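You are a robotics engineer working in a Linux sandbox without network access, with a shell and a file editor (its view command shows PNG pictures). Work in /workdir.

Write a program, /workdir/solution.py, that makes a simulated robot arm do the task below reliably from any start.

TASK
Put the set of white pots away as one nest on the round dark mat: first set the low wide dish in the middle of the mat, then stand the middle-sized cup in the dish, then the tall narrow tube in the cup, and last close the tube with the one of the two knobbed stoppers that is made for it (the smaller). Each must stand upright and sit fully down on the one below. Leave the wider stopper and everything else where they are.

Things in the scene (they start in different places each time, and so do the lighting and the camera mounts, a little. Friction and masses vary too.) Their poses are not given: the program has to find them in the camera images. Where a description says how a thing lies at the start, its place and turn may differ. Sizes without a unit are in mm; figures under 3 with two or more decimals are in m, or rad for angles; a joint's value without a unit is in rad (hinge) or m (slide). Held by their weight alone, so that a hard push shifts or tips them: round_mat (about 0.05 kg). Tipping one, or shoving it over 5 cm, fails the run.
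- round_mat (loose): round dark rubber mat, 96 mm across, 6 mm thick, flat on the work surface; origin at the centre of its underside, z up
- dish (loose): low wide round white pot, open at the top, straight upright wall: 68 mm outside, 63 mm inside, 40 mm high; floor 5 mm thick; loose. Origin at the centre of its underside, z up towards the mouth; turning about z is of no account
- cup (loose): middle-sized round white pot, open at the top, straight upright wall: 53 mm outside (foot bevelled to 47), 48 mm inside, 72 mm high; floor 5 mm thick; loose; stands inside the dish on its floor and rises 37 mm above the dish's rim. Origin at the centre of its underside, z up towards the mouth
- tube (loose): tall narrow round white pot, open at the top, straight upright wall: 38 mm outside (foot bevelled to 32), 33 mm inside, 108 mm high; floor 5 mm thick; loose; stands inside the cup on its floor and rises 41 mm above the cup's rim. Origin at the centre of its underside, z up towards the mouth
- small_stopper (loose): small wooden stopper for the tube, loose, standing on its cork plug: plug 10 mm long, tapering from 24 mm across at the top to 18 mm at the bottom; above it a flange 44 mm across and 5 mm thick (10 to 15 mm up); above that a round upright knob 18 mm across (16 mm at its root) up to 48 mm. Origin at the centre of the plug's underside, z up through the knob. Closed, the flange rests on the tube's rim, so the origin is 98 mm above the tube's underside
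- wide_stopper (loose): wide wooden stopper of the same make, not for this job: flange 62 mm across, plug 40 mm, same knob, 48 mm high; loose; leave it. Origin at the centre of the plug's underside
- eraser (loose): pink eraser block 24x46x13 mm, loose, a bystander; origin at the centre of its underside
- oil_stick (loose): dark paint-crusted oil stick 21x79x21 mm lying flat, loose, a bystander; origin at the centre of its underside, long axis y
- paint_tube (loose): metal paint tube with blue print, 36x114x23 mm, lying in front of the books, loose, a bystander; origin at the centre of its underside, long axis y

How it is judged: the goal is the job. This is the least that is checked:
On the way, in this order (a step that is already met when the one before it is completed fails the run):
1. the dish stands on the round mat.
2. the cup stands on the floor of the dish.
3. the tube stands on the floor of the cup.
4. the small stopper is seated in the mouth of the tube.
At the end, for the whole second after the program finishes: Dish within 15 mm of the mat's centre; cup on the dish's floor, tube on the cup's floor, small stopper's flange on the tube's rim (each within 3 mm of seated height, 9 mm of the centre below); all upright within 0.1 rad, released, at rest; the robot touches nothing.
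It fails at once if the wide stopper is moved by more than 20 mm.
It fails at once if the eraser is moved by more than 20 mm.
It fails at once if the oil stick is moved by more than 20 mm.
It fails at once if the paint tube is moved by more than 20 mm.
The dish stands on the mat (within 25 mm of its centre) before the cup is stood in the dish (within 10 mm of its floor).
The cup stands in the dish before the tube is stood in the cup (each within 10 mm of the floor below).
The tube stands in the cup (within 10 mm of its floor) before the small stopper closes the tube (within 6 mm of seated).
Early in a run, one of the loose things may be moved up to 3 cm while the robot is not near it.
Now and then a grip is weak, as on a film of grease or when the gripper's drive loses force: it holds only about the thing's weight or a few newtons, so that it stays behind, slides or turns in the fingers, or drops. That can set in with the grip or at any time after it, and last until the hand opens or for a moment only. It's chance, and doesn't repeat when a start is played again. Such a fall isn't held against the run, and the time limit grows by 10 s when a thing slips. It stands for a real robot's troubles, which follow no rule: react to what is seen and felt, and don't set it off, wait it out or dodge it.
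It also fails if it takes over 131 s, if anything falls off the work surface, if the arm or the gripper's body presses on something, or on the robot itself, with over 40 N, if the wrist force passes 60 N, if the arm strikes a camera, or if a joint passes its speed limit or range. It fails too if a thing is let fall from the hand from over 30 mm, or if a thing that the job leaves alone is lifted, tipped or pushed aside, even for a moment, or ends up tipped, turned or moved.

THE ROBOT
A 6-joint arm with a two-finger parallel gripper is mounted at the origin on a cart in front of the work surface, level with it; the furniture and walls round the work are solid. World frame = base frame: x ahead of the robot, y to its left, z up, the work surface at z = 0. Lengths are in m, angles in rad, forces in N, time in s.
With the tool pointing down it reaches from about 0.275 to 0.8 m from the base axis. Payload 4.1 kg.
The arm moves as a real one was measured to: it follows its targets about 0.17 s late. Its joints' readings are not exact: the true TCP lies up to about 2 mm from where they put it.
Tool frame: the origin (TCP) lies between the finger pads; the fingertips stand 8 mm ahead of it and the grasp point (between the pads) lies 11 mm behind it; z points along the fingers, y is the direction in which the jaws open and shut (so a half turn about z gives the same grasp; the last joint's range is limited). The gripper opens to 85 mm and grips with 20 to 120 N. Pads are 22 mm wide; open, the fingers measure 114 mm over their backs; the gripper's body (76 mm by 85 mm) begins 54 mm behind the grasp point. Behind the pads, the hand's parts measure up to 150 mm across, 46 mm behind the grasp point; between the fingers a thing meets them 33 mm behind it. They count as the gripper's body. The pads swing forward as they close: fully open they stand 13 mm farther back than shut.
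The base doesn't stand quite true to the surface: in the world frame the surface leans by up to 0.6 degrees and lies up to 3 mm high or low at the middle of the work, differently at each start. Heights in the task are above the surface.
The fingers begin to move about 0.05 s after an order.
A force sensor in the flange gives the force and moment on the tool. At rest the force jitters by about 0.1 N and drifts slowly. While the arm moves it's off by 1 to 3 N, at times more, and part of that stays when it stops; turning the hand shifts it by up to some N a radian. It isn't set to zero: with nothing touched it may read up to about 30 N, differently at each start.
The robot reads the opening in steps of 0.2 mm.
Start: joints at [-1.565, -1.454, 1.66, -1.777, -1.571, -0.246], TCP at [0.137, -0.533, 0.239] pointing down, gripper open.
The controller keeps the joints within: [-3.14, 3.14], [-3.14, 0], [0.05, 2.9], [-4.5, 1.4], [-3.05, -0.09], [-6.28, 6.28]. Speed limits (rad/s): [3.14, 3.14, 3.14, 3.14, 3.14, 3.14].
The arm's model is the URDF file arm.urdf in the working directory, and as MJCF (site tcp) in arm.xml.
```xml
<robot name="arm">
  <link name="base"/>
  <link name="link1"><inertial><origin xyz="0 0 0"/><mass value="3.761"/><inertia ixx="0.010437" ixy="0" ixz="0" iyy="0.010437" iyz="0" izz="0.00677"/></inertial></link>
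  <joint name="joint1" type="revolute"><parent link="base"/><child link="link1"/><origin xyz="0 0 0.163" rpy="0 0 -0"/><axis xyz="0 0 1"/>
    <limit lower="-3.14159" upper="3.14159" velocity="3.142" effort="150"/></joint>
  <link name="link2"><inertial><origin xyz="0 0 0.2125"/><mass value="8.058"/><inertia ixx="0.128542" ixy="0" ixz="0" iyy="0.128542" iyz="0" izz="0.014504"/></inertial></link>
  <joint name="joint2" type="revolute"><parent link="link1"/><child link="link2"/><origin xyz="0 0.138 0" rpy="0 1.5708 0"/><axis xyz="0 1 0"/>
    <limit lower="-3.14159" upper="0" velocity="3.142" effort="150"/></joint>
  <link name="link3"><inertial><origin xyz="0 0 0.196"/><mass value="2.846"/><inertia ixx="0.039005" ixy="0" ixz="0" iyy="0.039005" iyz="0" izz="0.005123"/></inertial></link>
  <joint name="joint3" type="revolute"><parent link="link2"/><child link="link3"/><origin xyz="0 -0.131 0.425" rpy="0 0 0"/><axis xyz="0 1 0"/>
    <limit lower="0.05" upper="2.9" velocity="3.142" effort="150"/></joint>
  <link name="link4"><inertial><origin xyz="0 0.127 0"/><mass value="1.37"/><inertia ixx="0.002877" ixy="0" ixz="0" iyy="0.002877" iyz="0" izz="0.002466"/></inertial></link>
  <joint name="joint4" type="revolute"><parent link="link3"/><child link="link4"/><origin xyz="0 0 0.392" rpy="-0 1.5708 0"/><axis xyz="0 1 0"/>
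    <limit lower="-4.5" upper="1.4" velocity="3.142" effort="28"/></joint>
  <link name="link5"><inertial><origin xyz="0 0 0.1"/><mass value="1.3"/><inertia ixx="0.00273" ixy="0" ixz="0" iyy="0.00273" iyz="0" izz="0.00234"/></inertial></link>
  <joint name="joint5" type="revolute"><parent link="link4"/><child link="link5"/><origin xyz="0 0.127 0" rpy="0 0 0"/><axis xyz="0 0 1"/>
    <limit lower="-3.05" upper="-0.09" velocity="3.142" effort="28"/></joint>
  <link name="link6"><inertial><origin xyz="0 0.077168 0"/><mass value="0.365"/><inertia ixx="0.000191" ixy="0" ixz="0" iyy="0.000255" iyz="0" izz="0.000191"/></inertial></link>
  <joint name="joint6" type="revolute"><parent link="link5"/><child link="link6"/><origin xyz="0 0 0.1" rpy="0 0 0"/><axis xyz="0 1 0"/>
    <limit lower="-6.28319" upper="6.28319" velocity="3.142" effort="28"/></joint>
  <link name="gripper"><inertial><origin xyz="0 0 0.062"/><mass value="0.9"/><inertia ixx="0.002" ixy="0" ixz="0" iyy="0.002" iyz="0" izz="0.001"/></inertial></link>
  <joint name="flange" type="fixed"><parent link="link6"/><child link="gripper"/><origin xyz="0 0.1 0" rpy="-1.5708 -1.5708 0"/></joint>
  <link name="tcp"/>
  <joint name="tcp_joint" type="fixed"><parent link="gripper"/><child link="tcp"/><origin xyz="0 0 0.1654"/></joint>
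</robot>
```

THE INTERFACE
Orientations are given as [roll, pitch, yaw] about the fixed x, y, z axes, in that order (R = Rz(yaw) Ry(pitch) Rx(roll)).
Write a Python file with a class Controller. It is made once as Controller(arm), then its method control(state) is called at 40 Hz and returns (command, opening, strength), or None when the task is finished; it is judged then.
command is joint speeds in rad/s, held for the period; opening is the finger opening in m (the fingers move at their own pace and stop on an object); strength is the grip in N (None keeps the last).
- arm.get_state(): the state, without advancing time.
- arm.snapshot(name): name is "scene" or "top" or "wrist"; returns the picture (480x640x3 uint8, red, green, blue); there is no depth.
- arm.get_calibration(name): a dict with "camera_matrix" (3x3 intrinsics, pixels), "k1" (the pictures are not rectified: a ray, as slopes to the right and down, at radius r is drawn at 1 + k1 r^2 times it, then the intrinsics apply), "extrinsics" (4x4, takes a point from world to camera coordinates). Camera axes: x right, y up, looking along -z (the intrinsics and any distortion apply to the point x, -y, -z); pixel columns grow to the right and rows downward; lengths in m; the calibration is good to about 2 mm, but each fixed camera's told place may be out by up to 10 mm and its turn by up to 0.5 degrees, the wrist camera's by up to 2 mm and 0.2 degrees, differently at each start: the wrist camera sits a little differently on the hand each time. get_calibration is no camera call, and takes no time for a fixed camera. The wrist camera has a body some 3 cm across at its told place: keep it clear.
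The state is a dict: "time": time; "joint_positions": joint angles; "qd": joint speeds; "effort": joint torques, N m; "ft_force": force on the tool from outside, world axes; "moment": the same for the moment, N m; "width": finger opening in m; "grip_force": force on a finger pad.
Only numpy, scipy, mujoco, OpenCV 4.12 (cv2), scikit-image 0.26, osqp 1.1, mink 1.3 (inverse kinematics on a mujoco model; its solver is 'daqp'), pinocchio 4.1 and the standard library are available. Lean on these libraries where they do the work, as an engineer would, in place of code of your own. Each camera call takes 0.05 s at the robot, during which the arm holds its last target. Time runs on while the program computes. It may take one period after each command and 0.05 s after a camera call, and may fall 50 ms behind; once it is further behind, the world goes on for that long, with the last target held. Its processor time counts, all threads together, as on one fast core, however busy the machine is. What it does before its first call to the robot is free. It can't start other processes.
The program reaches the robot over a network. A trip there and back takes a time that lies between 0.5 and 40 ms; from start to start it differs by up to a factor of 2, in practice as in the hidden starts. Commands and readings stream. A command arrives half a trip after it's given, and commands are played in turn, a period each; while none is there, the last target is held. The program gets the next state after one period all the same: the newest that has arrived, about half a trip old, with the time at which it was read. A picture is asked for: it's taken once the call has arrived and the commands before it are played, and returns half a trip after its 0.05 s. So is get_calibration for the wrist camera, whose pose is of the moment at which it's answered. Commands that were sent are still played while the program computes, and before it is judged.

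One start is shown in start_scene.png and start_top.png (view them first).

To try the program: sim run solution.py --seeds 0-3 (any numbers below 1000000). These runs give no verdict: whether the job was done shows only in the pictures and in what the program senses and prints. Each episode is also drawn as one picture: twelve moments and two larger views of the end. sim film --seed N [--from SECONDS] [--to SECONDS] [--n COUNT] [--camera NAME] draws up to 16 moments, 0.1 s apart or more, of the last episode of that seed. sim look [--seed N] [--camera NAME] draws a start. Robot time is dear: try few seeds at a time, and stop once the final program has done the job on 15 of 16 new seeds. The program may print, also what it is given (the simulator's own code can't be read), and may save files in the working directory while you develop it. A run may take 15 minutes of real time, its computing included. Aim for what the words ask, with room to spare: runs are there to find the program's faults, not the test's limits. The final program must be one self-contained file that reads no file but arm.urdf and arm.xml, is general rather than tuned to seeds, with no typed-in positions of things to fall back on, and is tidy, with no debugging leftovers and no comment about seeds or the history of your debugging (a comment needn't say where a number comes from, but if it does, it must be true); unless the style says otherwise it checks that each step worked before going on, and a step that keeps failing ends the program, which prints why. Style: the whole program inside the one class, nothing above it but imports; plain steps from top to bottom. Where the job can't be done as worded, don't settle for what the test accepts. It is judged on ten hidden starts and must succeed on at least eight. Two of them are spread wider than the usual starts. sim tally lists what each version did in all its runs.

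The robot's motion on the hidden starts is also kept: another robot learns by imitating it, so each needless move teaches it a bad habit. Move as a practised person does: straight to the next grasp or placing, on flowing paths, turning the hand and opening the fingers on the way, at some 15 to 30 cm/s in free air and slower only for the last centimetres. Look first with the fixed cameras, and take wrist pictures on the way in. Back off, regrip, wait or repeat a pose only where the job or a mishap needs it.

View /workdir/start_scene.png

View /workdir/start_top.png

```bash
cd /workdir; ls -la; cat arm.xml; sim --help; sim run --help; sim look --help; sim film --help; nproc; python -V
```

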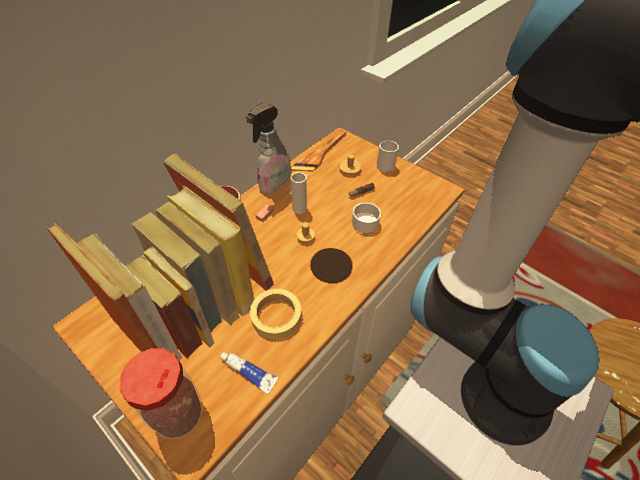

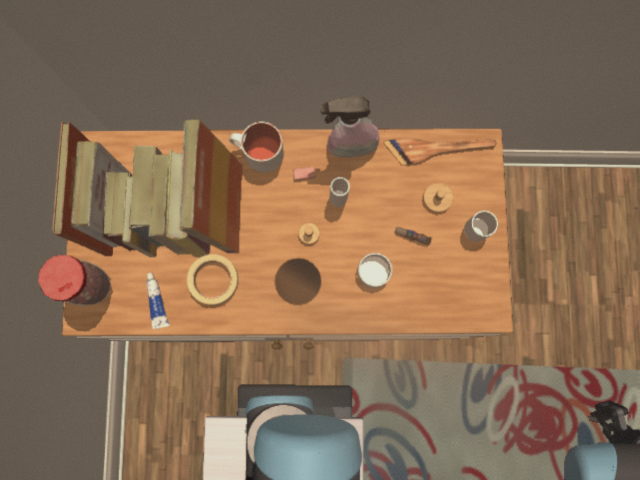

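```text
total 936
drwxr-xr-x  3 agent agent   4096 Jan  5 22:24 .
drwxr-xr-x 23 root  root    4096 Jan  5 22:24 ..
-rw-r--r--  1 agent agent   2853 Jan  1  1970 arm.urdf
-rw-r--r--  1 agent agent   1908 Jan  1  1970 arm.xml
drwxr-xr-x  2 agent agent   4096 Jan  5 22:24 pics
-rw-r--r--  1 agent agent 502870 Jan  1  1970 start_scene.png
-rw-r--r--  1 agent agent 432752 Jan  1  1970 start_top.png
<mujoco model="arm">
  <compiler angle="radian" eulerseq="XYZ"/>
  <worldbody>
    <body name="link1" pos="0 0 0.163" euler="0 0 -0">
      <joint name="joint1" axis="0 0 1" range="-3.14159 3.14159" armature="2.92"/>
      <inertial pos="0 0 0" mass="3.761" fullinertia="0.010437 0.010437 0.00677 0 0 0"/>
      <body name="link2" pos="0 0.138 0" euler="0 1.5708 0">
        <joint name="joint2" axis="0 1 0" range="-3.14159 0" armature="2.92"/>
        <inertial pos="0 0 0.2125" mass="8.058" fullinertia="0.128542 0.128542 0.014504 0 0 0"/>
        <body name="link3" pos="0 -0.131 0.425" euler="0 0 0">
          <joint name="joint3" axis="0 1 0" range="0.05 2.9" armature="2.59"/>
          <inertial pos="0 0 0.196" mass="2.846" fullinertia="0.039005 0.039005 0.005123 0 0 0"/>
          <body name="link4" pos="0 0 0.392" euler="-0 1.5708 0">
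            <joint name="joint4" axis="0 1 0" range="-4.5 1.4" armature="0.302"/>
            <inertial pos="0 0.127 0" mass="1.37" fullinertia="0.002877 0.002877 0.002466 0 0 0"/>
            <body name="link5" pos="0 0.127 0" euler="0 0 0">
              <joint name="joint5" axis="0 0 1" range="-3.05 -0.09" armature="0.297"/>
              <inertial pos="0 0 0.1" mass="1.3" fullinertia="0.00273 0.00273 0.00234 0 0 0"/>
              <body name="link6" pos="0 0 0.1" euler="0 0 0">
                <joint name="joint6" axis="0 1 0" range="-6.28319 6.28319" armature="0.292"/>
                <inertial pos="0 0.077168 0" mass="0.365" fullinertia="0.000191 0.000255 0.000191 0 0 0"/>
                <body name="gripper" pos="0 0.1 0" euler="-1.5708 -1.5708 0">
                  <inertial pos="0 0 0.062" mass="0.9" diaginertia="0.002 0.002 0.001"/>
                  <site name="tcp" pos="0 0 0.1654"/>
                </body>
              </body>
            </body>
          </body>
        </body>
      </body>
    </body>
  </worldbody>
</mujoco>usage: sim [-h] {run,look,film,tally} ...

positional arguments:
  {run,look,film,tally}

options:
  -h, --help            show this help message and exit
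usage: sim run [-h] [--seeds SEEDS] [--film] program

positional arguments:
  program

options:
  -h, --help     show this help message and exit
  --seeds SEEDS
  --film
usage: sim look [-h] [--seed SEED] [--camera CAMERA]

options:
  -h, --help       show this help message and exit
  --seed SEED
  --camera CAMERA
usage: sim film [-h] [--seed SEED] [--from START] [--to STOP] [--n N]
                [--camera CAMERA]

options:
  -h, --help       show this help message and exit
  --seed SEED
  --from START
  --to STOP
  --n N
  --camera CAMERA
4
Python 3.13.15
```

```bash
cd /workdir; for s in 0 1 2 3 4 5 6 7 8 9 10 11; do sim look --seed $s --camera top; done; sim look --seed 0 --camera wrist; sim look --seed 0; ls pics; sim tally
```

```text
picture: /workdir/pics/look_1.png
picture: /workdir/pics/look_2.png
picture: /workdir/pics/look_3.png
picture: /workdir/pics/look_4.png
picture: /workdir/pics/look_5.png
picture: /workdir/pics/look_6.png
picture: /workdir/pics/look_7.png
picture: /workdir/pics/look_8.png
picture: /workdir/pics/look_9.png
picture: /workdir/pics/look_10.png
picture: /workdir/pics/look_11.png
picture: /workdir/pics/look_12.png
picture: /workdir/pics/look_13.png
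picture: /workdir/pics/look_14.png
look_1.png
look_10.png
look_11.png
look_12.png
look_13.png
look_14.png
look_2.png
look_3.png
look_4.png
look_5.png
look_6.png
look_7.png
look_8.png
look_9.png
no runs yet
```

```bash
cd /workdir; python -c "
import cv2,numpy as np
im=[cv2.imread(f'pics/look_{i}.png') for i in range(1,13)]
print(im[0].shape)
im=[i[70:370,20:560] for i in im]
cv2.imwrite('m.png',np.vstack([np.hstack(im[i:i+3]) for i in range(0,12,3)]))"
```

View /workdir/m.png

View /workdir/pics/look_13.png

```text
(480, 640, 3)
```

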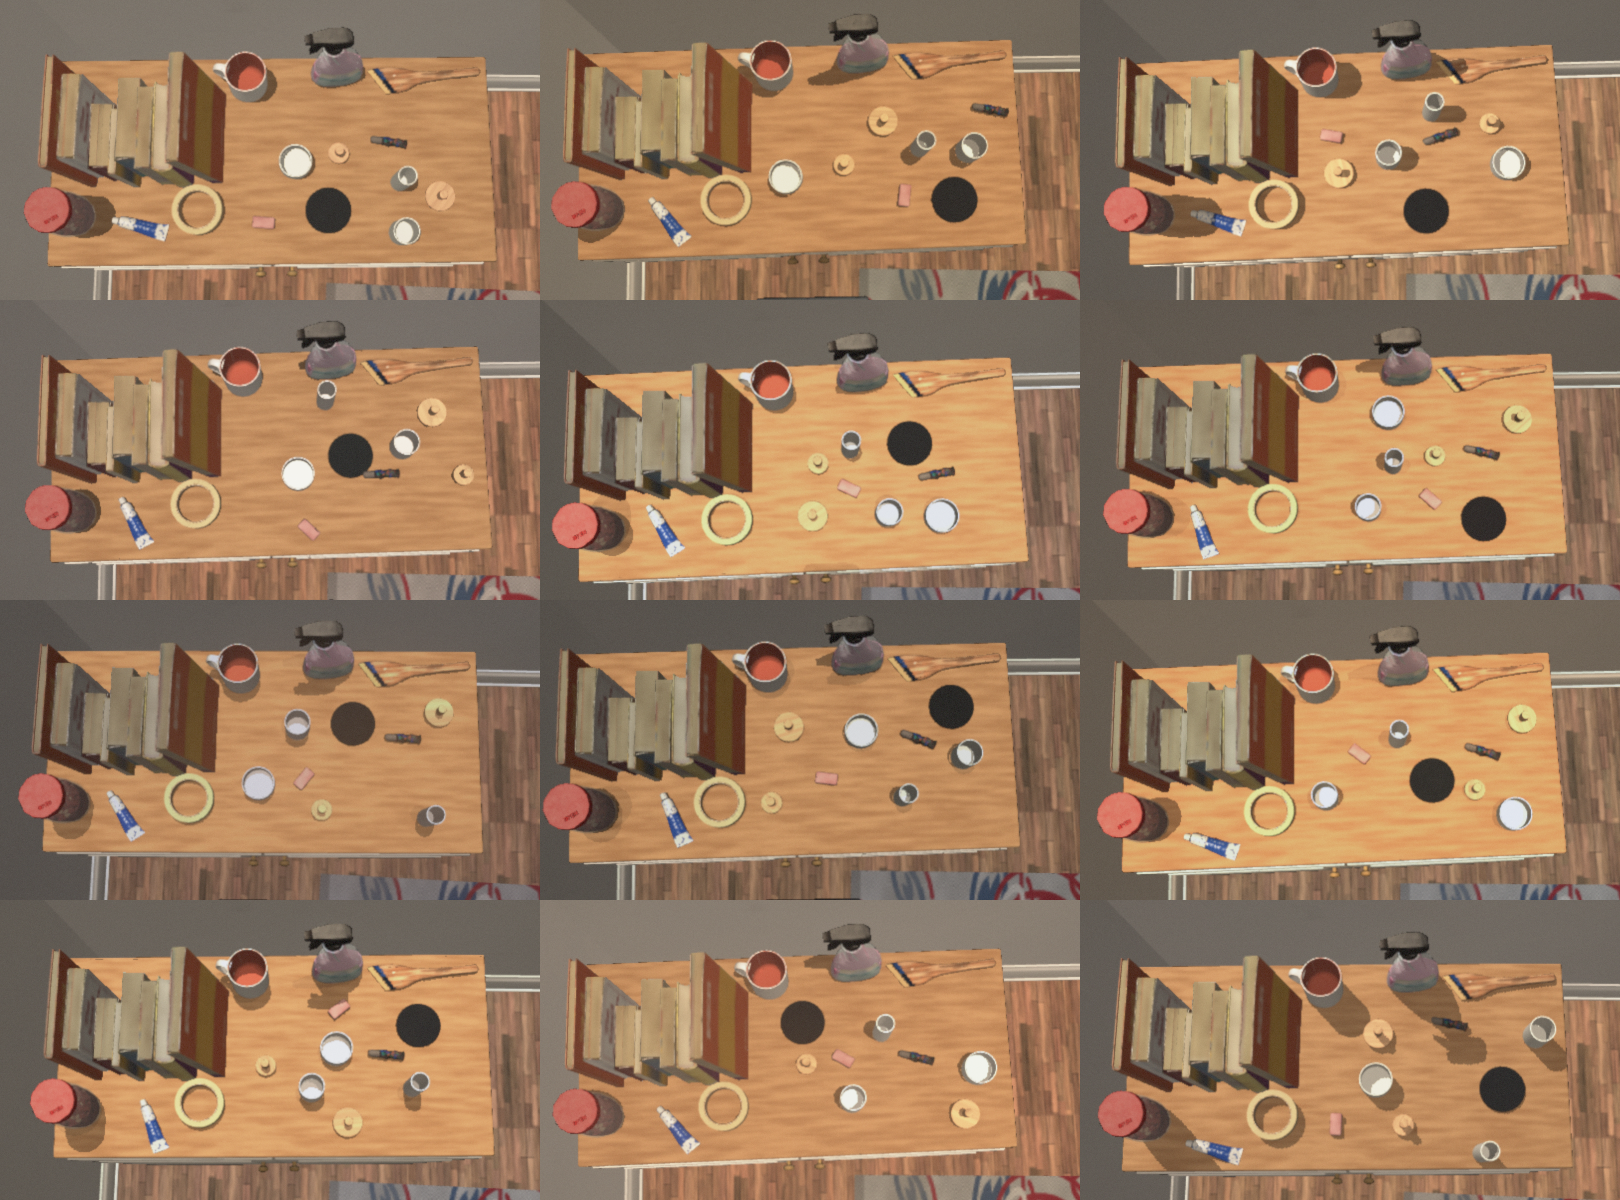

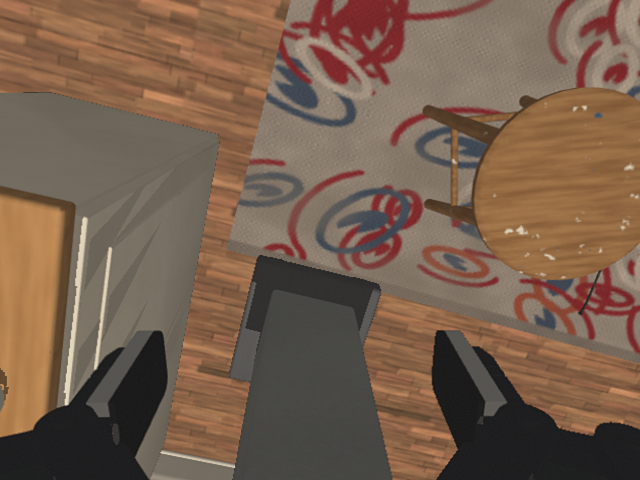

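```bash
cd /workdir; mkdir -p data; cat > probe.py <<'E'
import numpy as np, pickle, os, time
class Controller:
    def __init__(s, arm): s.arm=arm
    def control(s, st):
        d={'state':st}
        for n in ('top','scene','wrist'):
            d[n]=(s.arm.snapshot(n), s.arm.get_calibration(n))
        np.set_printoptions(precision=4,suppress=True)
        f=f'data/p{time.time_ns()}.pkl'
        print(f)
        print(st)
        for n in ('top','scene','wrist'):
            c=d[n][1]; print(n,c['camera_matrix'],c['k1'],np.linalg.inv(c['extrinsics']),c.keys())
        pickle.dump(d,open(f,'wb'))
        return None
E
time sim run probe.py --seeds 0-1; ls data pics
```

```text
seed 0: ran (1.56 s)
  peaks (forces smoothed over 0.04 s; joint_speed as a share of its limit): {'wrist_N': 0.02, 'joint_speed': 0.0}
  printed:
    data/p1799188138088997111.pkl
    {'time': 0.0, 'joint_positions': array([-1.5651, -1.4535,  1.66  , -1.7773, -1.5708, -0.2461]), 'qd': array([ 0.0006, -0.0003, -0.0012, -0.0006, -0.0007, -0.0001]), 'effort': array([ -0.0753, -27.73  , -22.7033,  -2.5299,  -0.0085,   0.0025]), 'ft_force': array([  3.9138,   6.9117, -11.5381]), 'moment': array([ 0.2383, -0.0248,  0.0665]), 'grip_force': 0.0, 'width': 0.08533}
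    top [[644.0196   0.     315.9017]
     [  0.     644.0196 239.0032]
     [  0.       0.       1.    ]] -0.03400429214201814 [[-0.0002  0.9895 -0.1446  0.3229]
     [-1.     -0.0008 -0.0037 -0.0577]
     [-0.0038  0.1446  0.9895  1.3414]
     [ 0.      0.      0.      1.    ]] dict_keys(['camera_matrix', 'k1', 'extrinsics'])
    scene [[408.0383   0.     319.1288]
     [  0.     408.0383 231.3042]
     [  0.       0.       1.    ]] -0.012063000434830197 [[-0.8198  0.4198 -0.3894  0.1072]
     [-0.5723 -0.6249  0.5311  0.419 ]
     [-0.0204  0.6582  0.7525  0.7497]
     [ 0.      0.      0.      1.    ]] dict_keys(['camera_matrix', 'k1', 'extrinsics'])
    wrist [[460.6513   0.     307.7463]
     [  0.     460.6513 239.4196]
     [  0.       0.       1.    ]] 0.014747328587834053 [[-0.9687  0.2363  0.0765  0.1533]
     [-0.2484 -0.9209 -0.3003 -0.6111]
     [-0.0005 -0.3099  0.9508  0.3745]
     [ 0.      0.      0.      1.    ]] dict_keys(['camera_matrix', 'k1', 'extrinsics'])
seed 1: ran (1.57 s)
  peaks (forces smoothed over 0.04 s; joint_speed as a share of its limit): {'wrist_N': 0.02, 'joint_speed': 0.0}
  printed:
    data/p1799188138091216000.pkl
    {'time': 0.0, 'joint_positions': array([-1.5651, -1.4535,  1.66  , -1.7773, -1.5708, -0.2461]), 'qd': array([-0.0005,  0.0003, -0.0007, -0.0007,  0.0015,  0.0006]), 'effort': array([  0.2525, -27.9739, -22.6643,  -2.5191,   0.0116,   0.0059]), 'ft_force': array([ 0.8605, -7.0245, -2.987 ]), 'moment': array([ 0.0188, -0.0028,  0.0204]), 'grip_force': 0.0, 'width': 0.08533}
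    top [[644.0196   0.     315.9017]
     [  0.     644.0196 239.0032]
     [  0.       0.       1.    ]] -0.03400429214201814 [[-0.019   0.9935 -0.1125  0.3285]
     [-0.9998 -0.0186  0.0045 -0.0587]
     [ 0.0024  0.1126  0.9936  1.3323]
     [ 0.      0.      0.      1.    ]] dict_keys(['camera_matrix', 'k1', 'extrinsics'])
    scene [[408.0383   0.     319.1288]
     [  0.     408.0383 231.3042]
     [  0.       0.       1.    ]] -0.012063000434830197 [[-0.7818  0.4689 -0.411   0.1312]
     [-0.6235 -0.5868  0.5167  0.4431]
     [ 0.0011  0.6602  0.7511  0.7457]
     [ 0.      0.      0.      1.    ]] dict_keys(['camera_matrix', 'k1', 'extrinsics'])
    wrist [[460.6513   0.     307.7463]
     [  0.     460.6513 239.4196]
     [  0.       0.       1.    ]] 0.014747328587834053 [[-0.9687  0.2363  0.0765  0.1533]
     [-0.2484 -0.9209 -0.3003 -0.6111]
     [-0.0005 -0.3099  0.9508  0.3745]
     [ 0.      0.      0.      1.    ]] dict_keys(['camera_matrix', 'k1', 'extrinsics'])
2 run
data:
p1799188138088997111.pkl
p1799188138091216000.pkl

pics:
look_1.png
look_10.png
look_11.png
look_12.png
look_13.png
look_14.png
look_2.png
look_3.png
look_4.png
look_5.png
look_6.png
look_7.png
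look_8.png
look_9.png

real	0m5.704s
user	0m0.042s
sys	0m0.009s
```

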